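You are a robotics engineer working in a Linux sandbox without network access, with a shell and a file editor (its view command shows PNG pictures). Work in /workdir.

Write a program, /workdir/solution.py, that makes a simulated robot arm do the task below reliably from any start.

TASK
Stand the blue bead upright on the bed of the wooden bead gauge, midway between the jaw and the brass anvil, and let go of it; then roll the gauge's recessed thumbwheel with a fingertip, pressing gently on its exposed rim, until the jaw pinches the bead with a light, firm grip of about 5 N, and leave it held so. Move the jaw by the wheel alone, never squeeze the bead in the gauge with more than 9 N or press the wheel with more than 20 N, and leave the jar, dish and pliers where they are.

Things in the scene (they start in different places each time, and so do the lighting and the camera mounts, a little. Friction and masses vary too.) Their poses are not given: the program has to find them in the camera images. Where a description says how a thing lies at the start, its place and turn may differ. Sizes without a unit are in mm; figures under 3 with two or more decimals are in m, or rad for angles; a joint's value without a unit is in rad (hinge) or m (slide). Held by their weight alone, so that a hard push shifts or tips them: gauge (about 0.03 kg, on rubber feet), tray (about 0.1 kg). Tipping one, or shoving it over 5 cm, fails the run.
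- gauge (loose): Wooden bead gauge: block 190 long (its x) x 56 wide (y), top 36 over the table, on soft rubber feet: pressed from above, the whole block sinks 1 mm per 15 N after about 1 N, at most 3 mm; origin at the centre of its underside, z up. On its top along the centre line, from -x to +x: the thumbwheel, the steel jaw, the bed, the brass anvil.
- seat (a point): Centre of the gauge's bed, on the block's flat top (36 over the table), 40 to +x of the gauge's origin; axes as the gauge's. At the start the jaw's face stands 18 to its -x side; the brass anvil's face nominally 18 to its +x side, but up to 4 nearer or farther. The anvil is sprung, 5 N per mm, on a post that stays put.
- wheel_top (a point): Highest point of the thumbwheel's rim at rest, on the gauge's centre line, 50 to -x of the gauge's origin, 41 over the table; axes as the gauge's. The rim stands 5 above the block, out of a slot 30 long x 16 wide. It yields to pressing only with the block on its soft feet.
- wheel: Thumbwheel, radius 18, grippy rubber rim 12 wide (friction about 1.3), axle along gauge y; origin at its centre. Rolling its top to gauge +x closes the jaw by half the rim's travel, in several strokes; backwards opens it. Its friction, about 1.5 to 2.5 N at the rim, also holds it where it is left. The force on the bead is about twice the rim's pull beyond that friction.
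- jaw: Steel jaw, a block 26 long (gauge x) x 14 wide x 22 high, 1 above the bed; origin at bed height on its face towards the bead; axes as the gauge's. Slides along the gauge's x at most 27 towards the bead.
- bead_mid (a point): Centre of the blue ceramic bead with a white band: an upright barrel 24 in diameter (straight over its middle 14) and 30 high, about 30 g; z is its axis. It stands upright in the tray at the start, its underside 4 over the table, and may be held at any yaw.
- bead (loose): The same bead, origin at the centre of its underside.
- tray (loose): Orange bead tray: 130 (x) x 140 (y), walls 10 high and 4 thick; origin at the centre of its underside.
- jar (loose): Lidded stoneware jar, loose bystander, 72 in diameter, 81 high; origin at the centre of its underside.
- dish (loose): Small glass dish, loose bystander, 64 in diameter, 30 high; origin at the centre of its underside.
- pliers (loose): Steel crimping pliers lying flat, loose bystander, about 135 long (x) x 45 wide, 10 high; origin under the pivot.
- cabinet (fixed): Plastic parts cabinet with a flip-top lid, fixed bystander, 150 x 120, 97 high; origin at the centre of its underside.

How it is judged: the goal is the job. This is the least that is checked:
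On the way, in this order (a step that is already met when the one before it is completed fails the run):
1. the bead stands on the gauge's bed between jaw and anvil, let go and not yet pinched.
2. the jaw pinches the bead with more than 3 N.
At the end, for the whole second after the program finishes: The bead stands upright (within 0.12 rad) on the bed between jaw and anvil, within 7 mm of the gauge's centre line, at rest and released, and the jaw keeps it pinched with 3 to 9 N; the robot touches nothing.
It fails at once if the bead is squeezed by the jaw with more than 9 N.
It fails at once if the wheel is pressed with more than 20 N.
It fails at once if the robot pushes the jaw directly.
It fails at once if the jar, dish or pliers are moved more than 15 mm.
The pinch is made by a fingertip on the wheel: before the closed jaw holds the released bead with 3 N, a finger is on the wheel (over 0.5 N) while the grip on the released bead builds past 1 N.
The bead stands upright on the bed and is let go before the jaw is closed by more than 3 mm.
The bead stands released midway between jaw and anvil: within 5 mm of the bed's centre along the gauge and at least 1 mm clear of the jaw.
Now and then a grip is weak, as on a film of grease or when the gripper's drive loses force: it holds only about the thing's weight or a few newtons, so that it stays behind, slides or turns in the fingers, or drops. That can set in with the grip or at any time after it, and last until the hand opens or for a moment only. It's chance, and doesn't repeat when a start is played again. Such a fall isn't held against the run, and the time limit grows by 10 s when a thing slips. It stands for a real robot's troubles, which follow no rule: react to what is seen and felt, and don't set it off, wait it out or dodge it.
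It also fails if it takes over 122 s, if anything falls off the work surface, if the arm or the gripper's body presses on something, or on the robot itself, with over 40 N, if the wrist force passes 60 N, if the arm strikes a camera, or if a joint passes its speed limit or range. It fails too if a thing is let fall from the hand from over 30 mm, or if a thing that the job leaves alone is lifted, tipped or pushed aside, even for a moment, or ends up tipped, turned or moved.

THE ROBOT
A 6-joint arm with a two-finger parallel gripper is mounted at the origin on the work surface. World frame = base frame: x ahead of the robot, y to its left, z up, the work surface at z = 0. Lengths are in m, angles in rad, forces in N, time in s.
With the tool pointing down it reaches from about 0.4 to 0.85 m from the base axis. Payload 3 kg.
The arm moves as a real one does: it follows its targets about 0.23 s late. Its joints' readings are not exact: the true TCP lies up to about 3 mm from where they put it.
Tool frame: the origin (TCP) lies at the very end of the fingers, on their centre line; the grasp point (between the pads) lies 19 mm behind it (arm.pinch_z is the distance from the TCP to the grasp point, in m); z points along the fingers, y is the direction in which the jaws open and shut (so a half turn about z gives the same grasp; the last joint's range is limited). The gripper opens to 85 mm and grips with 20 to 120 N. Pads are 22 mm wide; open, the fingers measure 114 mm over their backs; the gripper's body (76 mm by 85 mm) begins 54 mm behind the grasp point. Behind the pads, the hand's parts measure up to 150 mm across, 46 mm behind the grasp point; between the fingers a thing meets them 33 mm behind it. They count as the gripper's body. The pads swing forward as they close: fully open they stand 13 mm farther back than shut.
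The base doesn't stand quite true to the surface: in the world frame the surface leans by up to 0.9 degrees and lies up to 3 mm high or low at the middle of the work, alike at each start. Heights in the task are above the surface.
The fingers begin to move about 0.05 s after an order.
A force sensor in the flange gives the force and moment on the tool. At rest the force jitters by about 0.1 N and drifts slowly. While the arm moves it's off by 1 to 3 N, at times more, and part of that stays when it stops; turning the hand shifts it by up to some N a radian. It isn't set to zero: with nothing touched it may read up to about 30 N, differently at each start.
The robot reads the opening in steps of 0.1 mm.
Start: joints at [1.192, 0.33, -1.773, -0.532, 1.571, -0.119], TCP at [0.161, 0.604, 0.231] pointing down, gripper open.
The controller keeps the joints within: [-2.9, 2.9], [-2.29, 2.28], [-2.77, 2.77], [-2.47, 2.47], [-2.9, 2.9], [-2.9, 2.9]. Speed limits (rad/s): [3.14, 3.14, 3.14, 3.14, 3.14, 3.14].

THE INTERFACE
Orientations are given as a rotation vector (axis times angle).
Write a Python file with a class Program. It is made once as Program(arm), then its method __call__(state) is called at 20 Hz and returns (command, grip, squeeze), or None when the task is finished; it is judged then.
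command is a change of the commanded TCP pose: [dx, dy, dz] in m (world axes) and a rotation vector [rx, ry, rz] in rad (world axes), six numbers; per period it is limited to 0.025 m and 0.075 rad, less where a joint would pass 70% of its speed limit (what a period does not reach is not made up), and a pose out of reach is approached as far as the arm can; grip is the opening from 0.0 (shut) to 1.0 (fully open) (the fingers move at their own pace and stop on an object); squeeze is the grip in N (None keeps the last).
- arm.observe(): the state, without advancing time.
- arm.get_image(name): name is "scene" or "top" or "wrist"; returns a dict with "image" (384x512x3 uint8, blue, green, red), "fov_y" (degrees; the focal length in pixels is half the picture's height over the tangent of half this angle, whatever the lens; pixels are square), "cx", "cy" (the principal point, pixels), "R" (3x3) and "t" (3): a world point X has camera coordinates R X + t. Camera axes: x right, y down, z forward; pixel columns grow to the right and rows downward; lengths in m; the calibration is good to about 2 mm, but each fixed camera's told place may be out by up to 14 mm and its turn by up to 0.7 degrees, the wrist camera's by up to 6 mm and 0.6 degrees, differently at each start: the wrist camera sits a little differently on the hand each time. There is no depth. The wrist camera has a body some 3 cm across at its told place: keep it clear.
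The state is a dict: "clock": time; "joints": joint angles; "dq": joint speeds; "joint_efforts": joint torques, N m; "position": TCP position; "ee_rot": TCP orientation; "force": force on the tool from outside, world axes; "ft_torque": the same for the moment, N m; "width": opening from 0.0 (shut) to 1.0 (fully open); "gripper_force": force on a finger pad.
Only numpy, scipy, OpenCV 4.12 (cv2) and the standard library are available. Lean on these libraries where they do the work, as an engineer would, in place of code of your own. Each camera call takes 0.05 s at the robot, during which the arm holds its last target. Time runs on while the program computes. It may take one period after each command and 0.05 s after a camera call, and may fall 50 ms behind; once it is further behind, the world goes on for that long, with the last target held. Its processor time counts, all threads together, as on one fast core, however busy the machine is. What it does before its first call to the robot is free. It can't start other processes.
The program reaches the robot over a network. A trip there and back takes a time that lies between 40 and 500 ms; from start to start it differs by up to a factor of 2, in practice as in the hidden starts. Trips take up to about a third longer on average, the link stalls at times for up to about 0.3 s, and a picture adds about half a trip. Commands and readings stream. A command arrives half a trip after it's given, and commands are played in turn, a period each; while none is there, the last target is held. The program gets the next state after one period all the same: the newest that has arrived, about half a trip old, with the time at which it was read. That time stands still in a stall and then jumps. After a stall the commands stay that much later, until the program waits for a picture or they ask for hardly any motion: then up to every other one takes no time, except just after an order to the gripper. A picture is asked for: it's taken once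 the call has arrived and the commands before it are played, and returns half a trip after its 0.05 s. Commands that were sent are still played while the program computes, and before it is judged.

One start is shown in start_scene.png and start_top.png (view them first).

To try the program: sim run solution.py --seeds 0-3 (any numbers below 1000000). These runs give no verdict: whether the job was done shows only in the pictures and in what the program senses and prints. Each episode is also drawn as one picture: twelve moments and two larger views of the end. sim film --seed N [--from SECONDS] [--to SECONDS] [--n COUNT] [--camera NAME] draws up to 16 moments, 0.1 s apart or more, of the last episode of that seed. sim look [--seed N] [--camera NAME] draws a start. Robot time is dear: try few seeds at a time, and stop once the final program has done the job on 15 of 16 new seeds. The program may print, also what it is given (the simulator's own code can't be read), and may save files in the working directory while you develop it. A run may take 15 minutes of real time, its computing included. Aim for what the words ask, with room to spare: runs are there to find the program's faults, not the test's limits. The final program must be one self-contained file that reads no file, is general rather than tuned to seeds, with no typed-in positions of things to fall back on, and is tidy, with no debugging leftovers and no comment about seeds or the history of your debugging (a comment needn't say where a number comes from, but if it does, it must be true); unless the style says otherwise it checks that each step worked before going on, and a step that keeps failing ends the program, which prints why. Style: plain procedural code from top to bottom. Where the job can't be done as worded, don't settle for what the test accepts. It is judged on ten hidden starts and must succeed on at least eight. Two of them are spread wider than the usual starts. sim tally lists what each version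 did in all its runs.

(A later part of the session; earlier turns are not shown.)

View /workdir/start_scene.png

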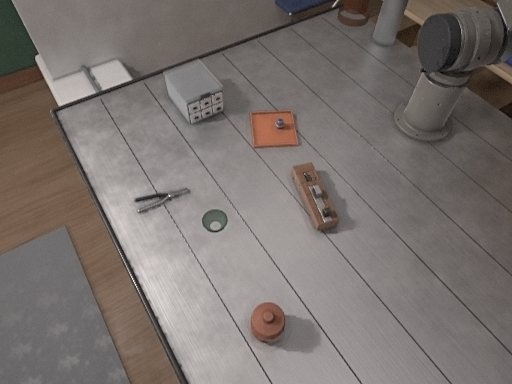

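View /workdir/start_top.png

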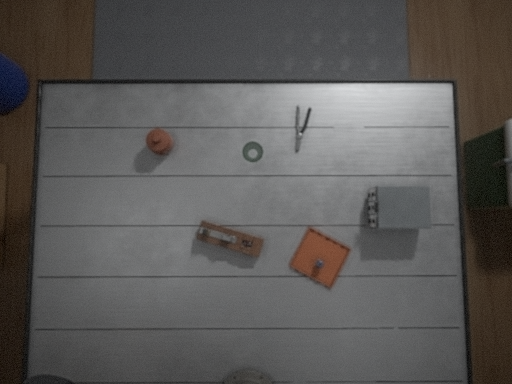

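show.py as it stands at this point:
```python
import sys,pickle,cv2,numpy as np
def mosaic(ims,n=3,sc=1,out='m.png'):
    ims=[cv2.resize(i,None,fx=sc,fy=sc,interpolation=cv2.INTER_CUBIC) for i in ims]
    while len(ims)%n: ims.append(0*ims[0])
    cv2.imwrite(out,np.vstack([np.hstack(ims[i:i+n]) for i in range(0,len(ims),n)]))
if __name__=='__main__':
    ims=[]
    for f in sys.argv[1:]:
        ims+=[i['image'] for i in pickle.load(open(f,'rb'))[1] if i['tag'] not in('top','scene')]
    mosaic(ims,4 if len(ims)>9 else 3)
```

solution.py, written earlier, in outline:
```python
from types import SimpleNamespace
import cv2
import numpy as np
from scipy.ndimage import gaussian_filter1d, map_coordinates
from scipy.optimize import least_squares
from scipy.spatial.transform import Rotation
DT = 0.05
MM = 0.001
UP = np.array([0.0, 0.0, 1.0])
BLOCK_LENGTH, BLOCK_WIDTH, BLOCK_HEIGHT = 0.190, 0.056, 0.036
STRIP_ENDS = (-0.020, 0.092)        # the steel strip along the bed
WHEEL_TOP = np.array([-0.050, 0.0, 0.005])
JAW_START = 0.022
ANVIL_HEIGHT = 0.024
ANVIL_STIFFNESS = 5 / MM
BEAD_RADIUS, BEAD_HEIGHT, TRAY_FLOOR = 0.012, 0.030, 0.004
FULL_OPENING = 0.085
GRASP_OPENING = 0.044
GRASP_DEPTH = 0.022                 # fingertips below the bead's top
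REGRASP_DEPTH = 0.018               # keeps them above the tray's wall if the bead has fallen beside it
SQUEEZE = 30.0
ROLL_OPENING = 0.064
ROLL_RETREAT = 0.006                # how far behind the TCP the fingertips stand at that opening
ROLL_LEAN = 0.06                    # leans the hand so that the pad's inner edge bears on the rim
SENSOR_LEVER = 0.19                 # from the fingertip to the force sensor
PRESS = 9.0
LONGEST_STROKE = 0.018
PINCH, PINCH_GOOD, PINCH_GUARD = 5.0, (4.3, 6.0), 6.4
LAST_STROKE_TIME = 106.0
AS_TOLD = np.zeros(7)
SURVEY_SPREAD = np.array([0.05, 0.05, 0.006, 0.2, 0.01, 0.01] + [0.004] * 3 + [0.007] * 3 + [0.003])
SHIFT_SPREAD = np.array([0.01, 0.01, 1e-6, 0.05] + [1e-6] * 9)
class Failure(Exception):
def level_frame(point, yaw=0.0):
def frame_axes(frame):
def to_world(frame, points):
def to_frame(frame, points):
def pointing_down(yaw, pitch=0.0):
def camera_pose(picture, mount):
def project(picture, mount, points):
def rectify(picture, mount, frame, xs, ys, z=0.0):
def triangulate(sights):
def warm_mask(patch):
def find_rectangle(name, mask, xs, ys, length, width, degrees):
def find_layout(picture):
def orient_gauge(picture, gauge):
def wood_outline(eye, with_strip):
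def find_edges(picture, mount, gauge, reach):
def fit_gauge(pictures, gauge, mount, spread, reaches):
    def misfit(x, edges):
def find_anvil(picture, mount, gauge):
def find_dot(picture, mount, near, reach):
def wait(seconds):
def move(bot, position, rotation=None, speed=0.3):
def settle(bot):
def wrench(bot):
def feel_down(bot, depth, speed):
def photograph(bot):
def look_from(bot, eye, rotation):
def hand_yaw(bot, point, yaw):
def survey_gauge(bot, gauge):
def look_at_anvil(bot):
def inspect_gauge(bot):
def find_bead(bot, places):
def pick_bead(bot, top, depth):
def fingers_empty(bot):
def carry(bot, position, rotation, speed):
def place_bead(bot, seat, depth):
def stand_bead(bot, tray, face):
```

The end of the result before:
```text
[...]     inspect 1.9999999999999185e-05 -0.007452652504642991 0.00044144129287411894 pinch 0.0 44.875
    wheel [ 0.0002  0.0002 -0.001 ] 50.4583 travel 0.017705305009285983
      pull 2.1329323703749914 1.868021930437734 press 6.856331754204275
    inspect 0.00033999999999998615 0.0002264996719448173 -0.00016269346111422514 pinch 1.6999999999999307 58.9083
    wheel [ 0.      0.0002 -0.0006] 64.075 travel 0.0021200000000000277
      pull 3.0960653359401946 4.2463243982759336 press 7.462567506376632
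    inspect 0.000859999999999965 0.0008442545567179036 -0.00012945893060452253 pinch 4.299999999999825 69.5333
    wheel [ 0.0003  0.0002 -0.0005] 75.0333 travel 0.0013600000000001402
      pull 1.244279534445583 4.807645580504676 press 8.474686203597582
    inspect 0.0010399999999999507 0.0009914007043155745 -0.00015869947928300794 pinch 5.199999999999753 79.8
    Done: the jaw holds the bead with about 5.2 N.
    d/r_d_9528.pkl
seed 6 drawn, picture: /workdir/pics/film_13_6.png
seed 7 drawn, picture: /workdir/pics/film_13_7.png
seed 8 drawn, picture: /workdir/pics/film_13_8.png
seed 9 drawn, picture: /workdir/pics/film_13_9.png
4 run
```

```bash
cd /workdir; cat > a9.py <<'E'
from solution import *
from show import mosaic
import pickle,sys
np.set_printoptions(precision=2,suppress=True,linewidth=200)
log,ims,v=pickle.load(open(sys.argv[1],'rb'))
for l in log[::int(sys.argv[4])]:
    if float(sys.argv[2])<l['clock']<float(sys.argv[3]): print('%.2f'%l['clock'],l['cmd']*1e3,(l['position']-l['cmd'])*1e3,l['force'],'%.1f %.1f %.2f'%(l['width']*85,l['gripper_force'],l['grip']))
E
python3 a9.py d/r_d_3208.pkl 18.5 30 5
```

View /workdir/pics/film_13_8.png

```text
18.73 [482.25 101.47  46.76] [3.13 1.43 7.34] [3.4  8.08 6.8 ] 44.0 0.0 0.52
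18.97 [482.25 101.47  28.69] [ 3.13  1.43 25.41] [3.49 8.11 6.76] 44.0 0.0 0.52
19.22 [482.25 101.47  14.66] [ 3.09  1.43 39.3 ] [3.48 8.14 7.62] 44.0 0.0 0.52
19.47 [482.25 101.47  14.13] [ 2.48  1.4  29.28] [2.83 8.1  7.55] 44.0 0.0 0.52
19.72 [482.25 101.47  14.13] [ 2.44  1.38 12.41] [2.4 8.  7.6] 44.0 0.0 0.00
19.96 [482.25 101.47  14.13] [3.41 1.45 4.97] [2.23 7.88 7.17] 44.0 0.0 0.00
20.22 [482.25 101.47  15.02] [3.78 1.47 3.08] [2.1  7.97 6.81] 38.1 0.0 0.00
20.43 [482.25 101.47  38.74] [  3.97   1.48 -20.55] [ 1.27  7.29 10.36] 21.9 29.3 0.00
20.71 [482.25 101.47  71.79] [  3.97   1.48 -53.59] [ 1.49  7.17 10.13] 21.9 29.3 0.00
20.97 [482.3  100.56  84.05] [  4.56   2.43 -58.73] [2.44 7.37 5.79] 21.8 29.4 0.00
21.21 [483.71  73.02  84.05] [  4.91  30.07 -31.07] [3.77 7.02 6.23] 21.8 29.4 0.00
21.44 [486.37  21.03  84.05] [-0.25 81.92 -7.43] [2.94 7.82 6.57] 21.8 29.4 0.00
21.71 [489.32 -36.61  84.05] [ -1.42 130.36   3.1 ] [1.72 9.51 6.42] 21.8 29.4 0.00
21.95 [491.59 -81.07  84.05] [ -0.01 140.75   5.33] [2.23 8.12 6.58] 21.8 29.4 0.00
22.22 [492.28 -94.52  84.05] [ 1.71 97.53  5.22] [2.21 7.97 6.05] 21.8 29.4 0.00
22.47 [492.28 -94.52  84.05] [ 2.11 44.86  6.46] [3.   7.68 5.94] 21.8 29.4 0.00
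23.36 [492.28 -94.52  82.73] [3.86 1.45 5.21] [2.72 8.66 6.81] 21.8 29.4 0.00
23.60 [492.28 -94.52  71.5 ] [ 3.87  1.41 16.42] [2.58 8.59 6.3 ] 21.8 29.4 0.00
23.86 [492.28 -94.52  58.01] [ 3.71  1.44 29.45] [2.43 8.24 6.72] 21.8 29.4 0.00
24.10 [492.28 -94.52  53.19] [ 4.03  1.33 28.96] [3.63 7.81 6.96] 21.8 29.4 0.00
24.35 [492.28 -94.52  53.19] [ 6.3   0.81 19.9 ] [2.3  7.67 6.33] 21.8 29.4 0.00
24.59 [492.28 -94.52  53.19] [4.62 1.39 8.16] [2.45 7.41 6.68] 21.8 29.4 0.00
24.83 [492.28 -94.52  53.19] [4.15 1.55 4.47] [2.93 7.83 7.17] 21.8 29.4 0.00
25.11 [492.28 -94.52  53.19] [4.02 1.6  3.96] [3.47 7.9  6.71] 21.8 29.4 0.00
25.35 [492.28 -94.52  53.19] [3.97 1.61 3.89] [3.13 8.06 7.02] 21.8 29.4 0.00
25.61 [492.28 -94.52  53.19] [3.96 1.62 3.88] [3.09 7.71 6.96] 21.8 29.4 0.00
25.85 [492.28 -94.52  53.19] [3.96 1.62 3.86] [3.33 7.88 6.73] 21.8 29.4 0.00
26.06 [492.28 -94.52  53.19] [3.96 1.62 3.87] [3.11 7.74 7.12] 21.8 29.4 0.00
26.36 [492.28 -94.52  53.19] [3.95 1.62 3.87] [3.17 7.79 7.04] 21.8 29.4 0.00
26.60 [492.28 -94.52  53.19] [3.86 1.35 3.87] [3.68 8.06 6.29] 21.8 29.4 0.00
26.85 [492.28 -94.52  53.19] [3.86 1.35 3.86] [3.21 7.9  6.55] 21.8 29.4 0.00
27.11 [492.28 -94.52  53.19] [3.87 1.35 3.87] [3.43 7.85 6.88] 21.8 29.4 0.00
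27.32 [492.28 -94.52  53.19] [3.86 1.35 3.86] [3.41 8.16 6.7 ] 21.8 29.4 0.00
27.61 [492.28 -94.52  53.19] [3.87 1.35 3.87] [3.4  8.18 6.4 ] 21.8 29.4 0.00
27.82 [492.28 -94.52  53.19] [3.87 1.35 3.87] [3.64 8.1  6.49] 21.8 29.4 0.00
28.11 [492.28 -94.52  53.19] [3.86 1.35 3.86] [3.47 8.15 6.64] 21.8 29.4 0.00
```

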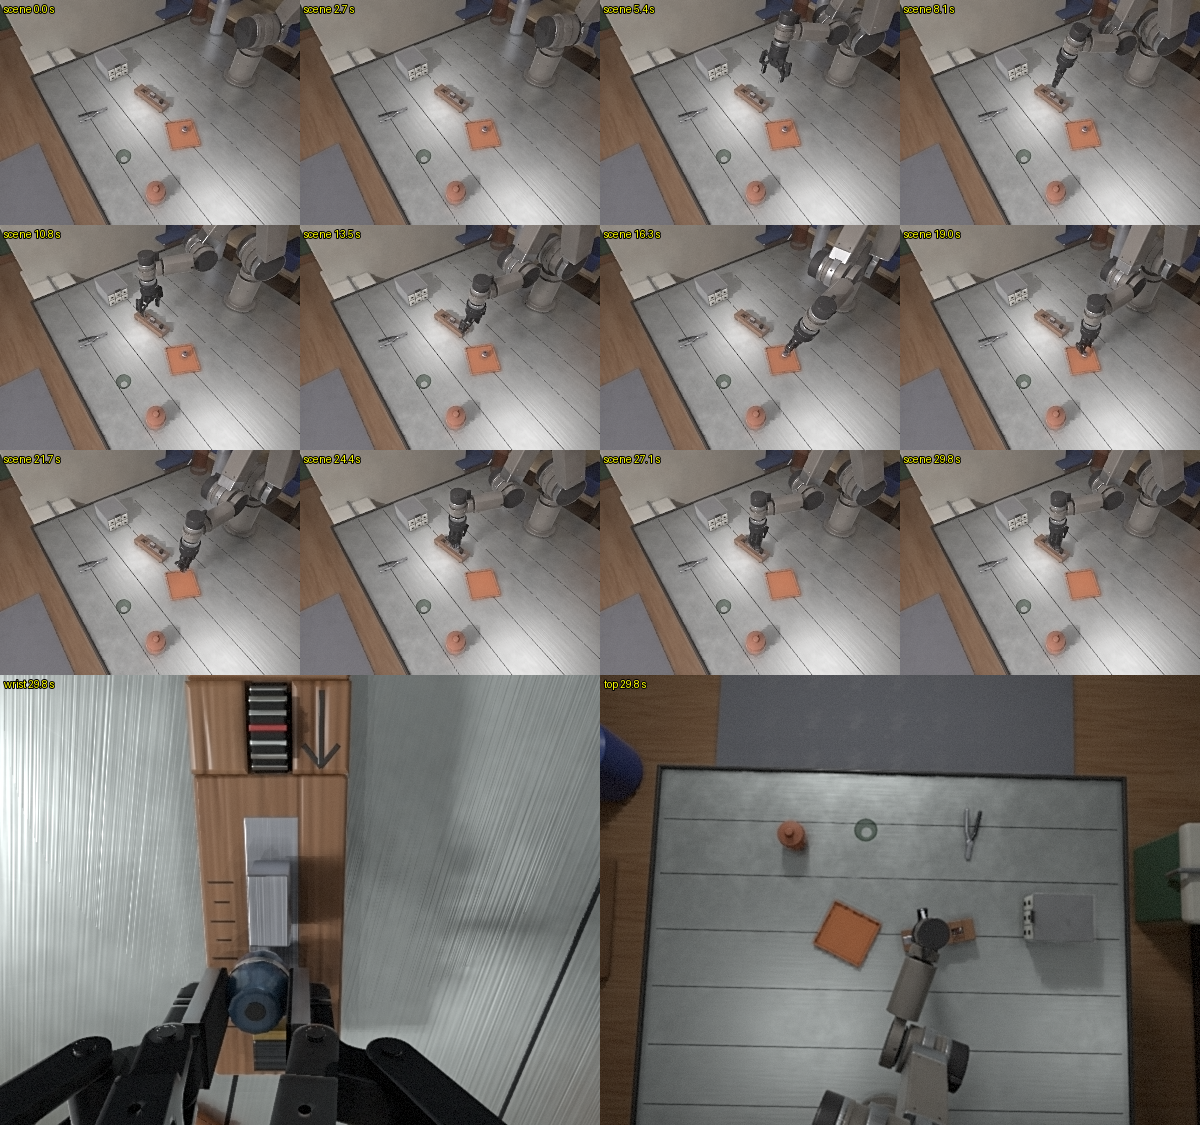

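```bash
cd /workdir; cat > a10.py <<'E'
from solution import *
import pickle,sys,glob
np.set_printoptions(precision=3,suppress=True,linewidth=200)
log,ims,v=pickle.load(open('d/r_d_3208.pkl','rb'))
for l in log[::4]:
    if 3<l['clock']<18: print('%.2f'%l['clock'],l['cmd'],l['position'],l['joints'])
Q=[];P=[];R=[]
for f in glob.glob('d/r_*'):
    for l in pickle.load(open(f,'rb'))[0][::20]: Q.append(l['joints']);P.append(l['position']);R.append(Rotation.from_rotvec(l['ee_rot']).as_matrix()[:,2])
Q,P,R=map(np.array,(Q,P,R)); print(Q.min(0),Q.max(0))
def fk(x):
    a=Q[:,1]; b=a-Q[:,2]; c=b+Q[:,3]
    B=np.c_[np.ones(len(Q)),np.sin(a),np.cos(a),np.sin(b),np.cos(b)]
    return B
W=P-0*R; e=np.c_[np.cos(Q[:,0]),np.sin(Q[:,0])]
for nm,y,rr in(('r',(P[:,:2]*e).sum(1),(R[:,:2]*e).sum(1)),('z',P[:,2],R[:,2]),('lat',P[:,1]*e[:,0]-P[:,0]*e[:,1],R[:,1]*e[:,0]-R[:,0]*e[:,1])):
  for sg in (1,-1):
    c=Q[:,1]-Q[:,2]+sg*Q[:,3]
    A=np.c_[fk(0),np.sin(c),np.cos(c),rr]; s=np.linalg.lstsq(A,y,rcond=None)[0]; print(nm,sg,s,np.std(A@s-y))
E
python3 a10.py
```

```text
3.03 [0.29  0.282 0.191] [0.206 0.491 0.217] [ 1.04   0.122 -2.134 -0.722  1.557 -0.099]
3.23 [0.311 0.227 0.184] [0.223 0.45  0.212] [ 0.97   0.053 -2.248 -0.782  1.553 -0.099]
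3.41 [0.333 0.172 0.177] [0.24  0.409 0.207] [ 0.892 -0.01  -2.351 -0.837  1.551 -0.115]
3.63 [0.355 0.119 0.17 ] [0.263 0.352 0.2  ] [ 0.769 -0.089 -2.479 -0.907  1.551 -0.152]
3.83 [0.375 0.068 0.164] [0.285 0.298 0.194] [ 0.637 -0.148 -2.581 -0.971  1.551 -0.203]
4.02 [0.394 0.02  0.158] [0.305 0.248 0.187] [ 0.498 -0.183 -2.661 -1.033  1.562 -0.265]
4.19 [ 0.412 -0.023  0.153] [0.324 0.2   0.181] [ 0.354 -0.192 -2.721 -1.1    1.576 -0.334]
4.43 [ 0.427 -0.061  0.148] [0.352 0.137 0.178] [ 0.153 -0.168 -2.765 -1.193  1.602 -0.434]
4.63 [ 0.439 -0.092  0.144] [0.375 0.085 0.173] [-0.003 -0.106 -2.771 -1.27   1.626 -0.508]
4.83 [ 0.449 -0.116  0.141] [0.39  0.037 0.164] [-0.141 -0.023 -2.769 -1.349  1.649 -0.569]
5.03 [ 0.455 -0.131  0.139] [ 0.406 -0.005  0.159] [-0.252  0.058 -2.742 -1.408  1.669 -0.612]
5.22 [ 0.457 -0.136  0.139] [ 0.422 -0.045  0.154] [-0.344  0.135 -2.701 -1.448  1.686 -0.64 ]
5.44 [ 0.457 -0.136  0.139] [ 0.436 -0.081  0.15 ] [-0.419  0.202 -2.652 -1.469  1.701 -0.658]
5.63 [ 0.457 -0.136  0.139] [ 0.448 -0.106  0.147] [-0.466  0.251 -2.607 -1.477  1.715 -0.668]
6.46 [ 0.458 -0.135  0.139] [ 0.461 -0.135  0.143] [-0.515  0.305 -2.553 -1.479  1.728 -0.675]
6.64 [ 0.461 -0.133  0.139] [ 0.461 -0.135  0.143] [-0.515  0.305 -2.553 -1.478  1.728 -0.675]
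6.84 [ 0.467 -0.129  0.14 ] [ 0.461 -0.135  0.143] [-0.515  0.305 -2.553 -1.479  1.728 -0.675]
7.04 [ 0.474 -0.123  0.141] [ 0.462 -0.135  0.143] [-0.515  0.311 -2.553 -1.492  1.728 -0.648]
7.25 [ 0.481 -0.118  0.142] [ 0.466 -0.136  0.145] [-0.499  0.334 -2.553 -1.54   1.702 -0.528]
7.46 [ 0.488 -0.113  0.142] [ 0.471 -0.132  0.145] [-0.465  0.366 -2.553 -1.6    1.653 -0.332]
7.66 [ 0.495 -0.108  0.143] [ 0.475 -0.126  0.144] [-0.417  0.393 -2.547 -1.638  1.583 -0.076]
7.83 [ 0.5   -0.104  0.144] [ 0.482 -0.122  0.147] [-0.37   0.404 -2.526 -1.64   1.509  0.177]
8.05 [ 0.502 -0.103  0.144] [ 0.49  -0.116  0.144] [-0.313  0.404 -2.485 -1.572  1.42   0.495]
8.25 [ 0.502 -0.103  0.144] [ 0.496 -0.111  0.144] [-0.27   0.388 -2.439 -1.47   1.353  0.761]
8.46 [ 0.502 -0.103  0.144] [ 0.502 -0.107  0.144] [-0.24   0.369 -2.395 -1.365  1.308  0.975]
9.28 [ 0.502 -0.104  0.142] [ 0.506 -0.101  0.148] [-0.212  0.345 -2.356 -1.265  1.272  1.143]
9.48 [ 0.504 -0.111  0.127] [ 0.506 -0.101  0.148] [-0.212  0.344 -2.356 -1.264  1.272  1.144]
9.68 [ 0.505 -0.119  0.109] [ 0.506 -0.101  0.148] [-0.212  0.344 -2.356 -1.264  1.272  1.144]
9.86 [ 0.506 -0.123  0.1  ] [ 0.506 -0.1    0.147] [-0.212  0.344 -2.353 -1.257  1.277  1.144]
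10.05 [ 0.506 -0.123  0.1  ] [ 0.507 -0.103  0.138] [-0.252  0.344 -2.332 -1.208  1.36   1.11 ]
10.28 [ 0.506 -0.123  0.1  ] [ 0.51  -0.112  0.124] [-0.334  0.348 -2.277 -1.09   1.517  1.036]
11.02 [ 0.505 -0.115  0.098] [ 0.51  -0.122  0.104] [-0.413  0.378 -2.216 -0.967  1.655  0.961]
11.33 [ 0.499 -0.088  0.094] [ 0.51  -0.122  0.104] [-0.413  0.379 -2.216 -0.966  1.656  0.96 ]
11.51 [ 0.492 -0.052  0.087] [ 0.51  -0.122  0.104] [-0.413  0.379 -2.216 -0.966  1.656  0.96 ]
11.72 [ 0.486 -0.022  0.082] [ 0.511 -0.119  0.104] [-0.409  0.379 -2.221 -0.978  1.655  0.967]
11.91 [ 0.484 -0.009  0.079] [ 0.507 -0.101  0.1  ] [-0.365  0.384 -2.264 -1.045  1.628  1.013]
12.12 [ 0.484 -0.009  0.079] [ 0.501 -0.067  0.094] [-0.284  0.399 -2.326 -1.152  1.579  1.094]
12.32 [ 0.484 -0.009  0.079] [ 0.495 -0.037  0.088] [-0.205  0.419 -2.37  -1.237  1.53   1.173]
13.28 [ 0.484 -0.009  0.086] [ 0.488 -0.007  0.083] [-0.125  0.441 -2.407 -1.309  1.479  1.25 ]
13.47 [ 0.484 -0.009  0.103] [ 0.488 -0.007  0.083] [-0.125  0.441 -2.407 -1.309  1.479  1.25 ]
13.67 [ 0.484 -0.008  0.11 ] [ 0.488 -0.007  0.083] [-0.125  0.441 -2.407 -1.309  1.479  1.25 ]
13.87 [0.486 0.011 0.113] [ 0.487 -0.007  0.086] [-0.125  0.425 -2.407 -1.29   1.479  1.25 ]
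14.06 [0.491 0.047 0.118] [ 0.484 -0.007  0.098] [-0.125  0.371 -2.405 -1.23   1.479  1.25 ]
14.25 [0.496 0.088 0.125] [ 0.486 -0.006  0.109] [-0.122  0.335 -2.395 -1.188  1.478  1.253]
14.47 [0.501 0.123 0.13 ] [0.489 0.009 0.115] [-0.082  0.322 -2.382 -1.164  1.461  1.293]
14.67 [0.503 0.142 0.133] [0.493 0.038 0.12 ] [-0.009  0.318 -2.357 -1.132  1.432  1.365]
14.88 [0.503 0.143 0.133] [0.499 0.08  0.127] [ 0.092  0.317 -2.309 -1.073  1.389  1.467]
15.08 [0.503 0.143 0.133] [0.504 0.115 0.135] [ 0.175  0.317 -2.257 -1.013  1.354  1.55 ]
15.98 [0.502 0.141 0.131] [0.507 0.145 0.137] [ 0.242  0.331 -2.203 -0.952  1.324  1.62 ]
16.18 [0.495 0.127 0.12 ] [0.507 0.145 0.137] [ 0.242  0.331 -2.203 -0.952  1.324  1.62 ]
16.39 [0.486 0.11  0.107] [0.507 0.145 0.137] [ 0.242  0.331 -2.203 -0.952  1.324  1.62 ]
16.59 [0.482 0.102 0.1  ] [0.507 0.144 0.136] [ 0.237  0.331 -2.208 -0.961  1.337  1.611]
16.78 [0.482 0.102 0.089] [0.501 0.133 0.126] [ 0.188  0.334 -2.254 -1.019  1.404  1.562]
16.98 [0.482 0.102 0.067] [0.493 0.118 0.114] [ 0.123  0.341 -2.305 -1.081  1.492  1.497]
17.18 [0.482 0.102 0.051] [0.488 0.108 0.107] [ 0.078  0.349 -2.337 -1.117  1.55   1.453]
17.37 [0.482 0.102 0.05 ] [0.486 0.104 0.098] [ 0.062  0.375 -2.352 -1.158  1.569  1.438]
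17.59 [0.482 0.102 0.05 ] [0.486 0.103 0.077] [ 0.059  0.449 -2.363 -1.242  1.573  1.435]
[-0.671 -0.192 -2.721 -1.735  1.272 -2.483] [ 1.192  0.866 -1.56  -0.461  1.902  1.611]
r 1 [ 0.     0.362 -0.     0.315 -0.     0.232 -0.     0.227] 1.3739412758068846e-16
r -1 [ 0.308  0.363 -0.001  0.272  0.091 -0.017 -0.019  0.215] 0.0004949594898327814
z 1 [ 0.276 -0.     0.362  0.     0.315  0.     0.232  0.227] 1.0273294289535627e-16
z -1 [ 0.417 -0.054  0.27   0.287  0.391 -0.122  0.12   0.302] 0.0051676393603599735
lat 1 [ 0.074  0.     0.    -0.     0.    -0.    -0.     0.227] 6.736103839963324e-17
lat -1 [ 0.074 -0.    -0.    -0.     0.    -0.    -0.     0.227] 6.996252506018089e-17
```

```bash
cd /workdir; cat > a11.py <<'E'
import solution as S
from solution import *
import pickle,glob
np.set_printoptions(precision=2,suppress=True,linewidth=200)
T={'a_2980':.2,'a_9530':1.1,'b_3402':.2,'b_7370':.2,'c_6892':-.9,'c_4765':-2.2,'d_7470':-1.2,'d_2097':-.7,'d_9528':-1.1}
D={k:pickle.load(open(f'd/r_{k}.pkl','rb')) for k in T}
w0=S.wood_outline
for f,dz,dw in ((.003,0,0),(.0002,0,0),(.003,-.0005,0),(.003,-.001,0),(.003,0,-.0002),(.003,0,.0002),(.003,-.0007,-.0002)):
    def w(eye,ws):
        p,n=w0(eye,ws); o=(abs(p[:,1])>.027)|(abs(p[:,0])>.094); p[o,2]+=dz; return p+dw*n,n
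    S.wood_outline=w; sp=SURVEY_SPREAD.copy(); sp[-1]=f; out=[]
    for k,(log,ims,v) in D.items():
        g0=v['gauge']; g,m=fit_gauge(ims[2:6],level_frame([*g0[:2],.036],g0[3]),AS_TOLD,sp,[.014,.003,.002])
        touch=to_world(g0,WHEEL_TOP)[2]+T[k]*MM
        im=ims[[i for i,x in enumerate(ims) if .2<x['st']['width']<.3][-1]]; st=im['st']; R=Rotation.from_rotvec(st['ee_rot'])
        e,p=[R.inv().apply(x-st['position']) for x in find_dot(im,m,st['position']+.022*UP,.015)]; h=p+(e-p)*-p[0]/(e-p)[0]
        out.append([(touch-to_world(g,WHEEL_TOP)[2])*1e3,m[6]*1e3,h[1]*1e3,h[2]*1e3])
    out=np.array(out); print(f,dz,dw,out.mean(0),out.std(0),out[:,0])
E
python3 a11.py
```

```text
0.003 0 0 [ -0.55  -8.53  -0.83 -19.65] [1.01 3.17 0.58 4.18] [ 0.23  1.13  0.21  0.21 -0.93 -2.21 -1.25 -0.71 -1.67]
0.0002 0 0 [ -0.36  -0.05  -0.89 -20.14] [1.03 0.02 0.64 4.19] [ 0.34  1.21  0.5   0.42 -0.59 -2.35 -1.07 -0.6  -1.14]
0.003 -0.0005 0 [ -0.97  -7.98  -0.86 -19.5 ] [0.93 2.94 0.6  4.06] [-0.28  0.64 -0.26 -0.28 -1.33 -2.44 -1.77 -1.21 -1.82]
0.003 -0.001 0 [ -1.39  -6.87  -0.85 -19.32] [0.86 2.43 0.63 3.91] [-0.84  0.21 -0.74 -0.8  -1.78 -2.67 -2.17 -1.61 -2.09]
0.003 0 -0.0002 [ -0.55  -7.8   -0.8  -18.42] [0.83 1.77 0.62 3.77] [-0.39  1.    0.21  0.16 -0.99 -1.41 -1.76 -0.78 -0.99]
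0.003 0 0.0002 [ -0.25  -6.59  -0.95 -20.23] [1.   3.47 0.66 4.27] [ 0.75  1.29  0.4  -0.15 -0.7  -0.2  -0.75 -0.5  -2.41]
0.003 -0.0007 -0.0002 [ -1.18  -4.66  -0.82 -18.62] [0.8  1.42 0.59 3.65] [-1.06  0.37 -0.56 -0.55 -1.66 -1.81 -2.52 -1.47 -1.4 ]
```

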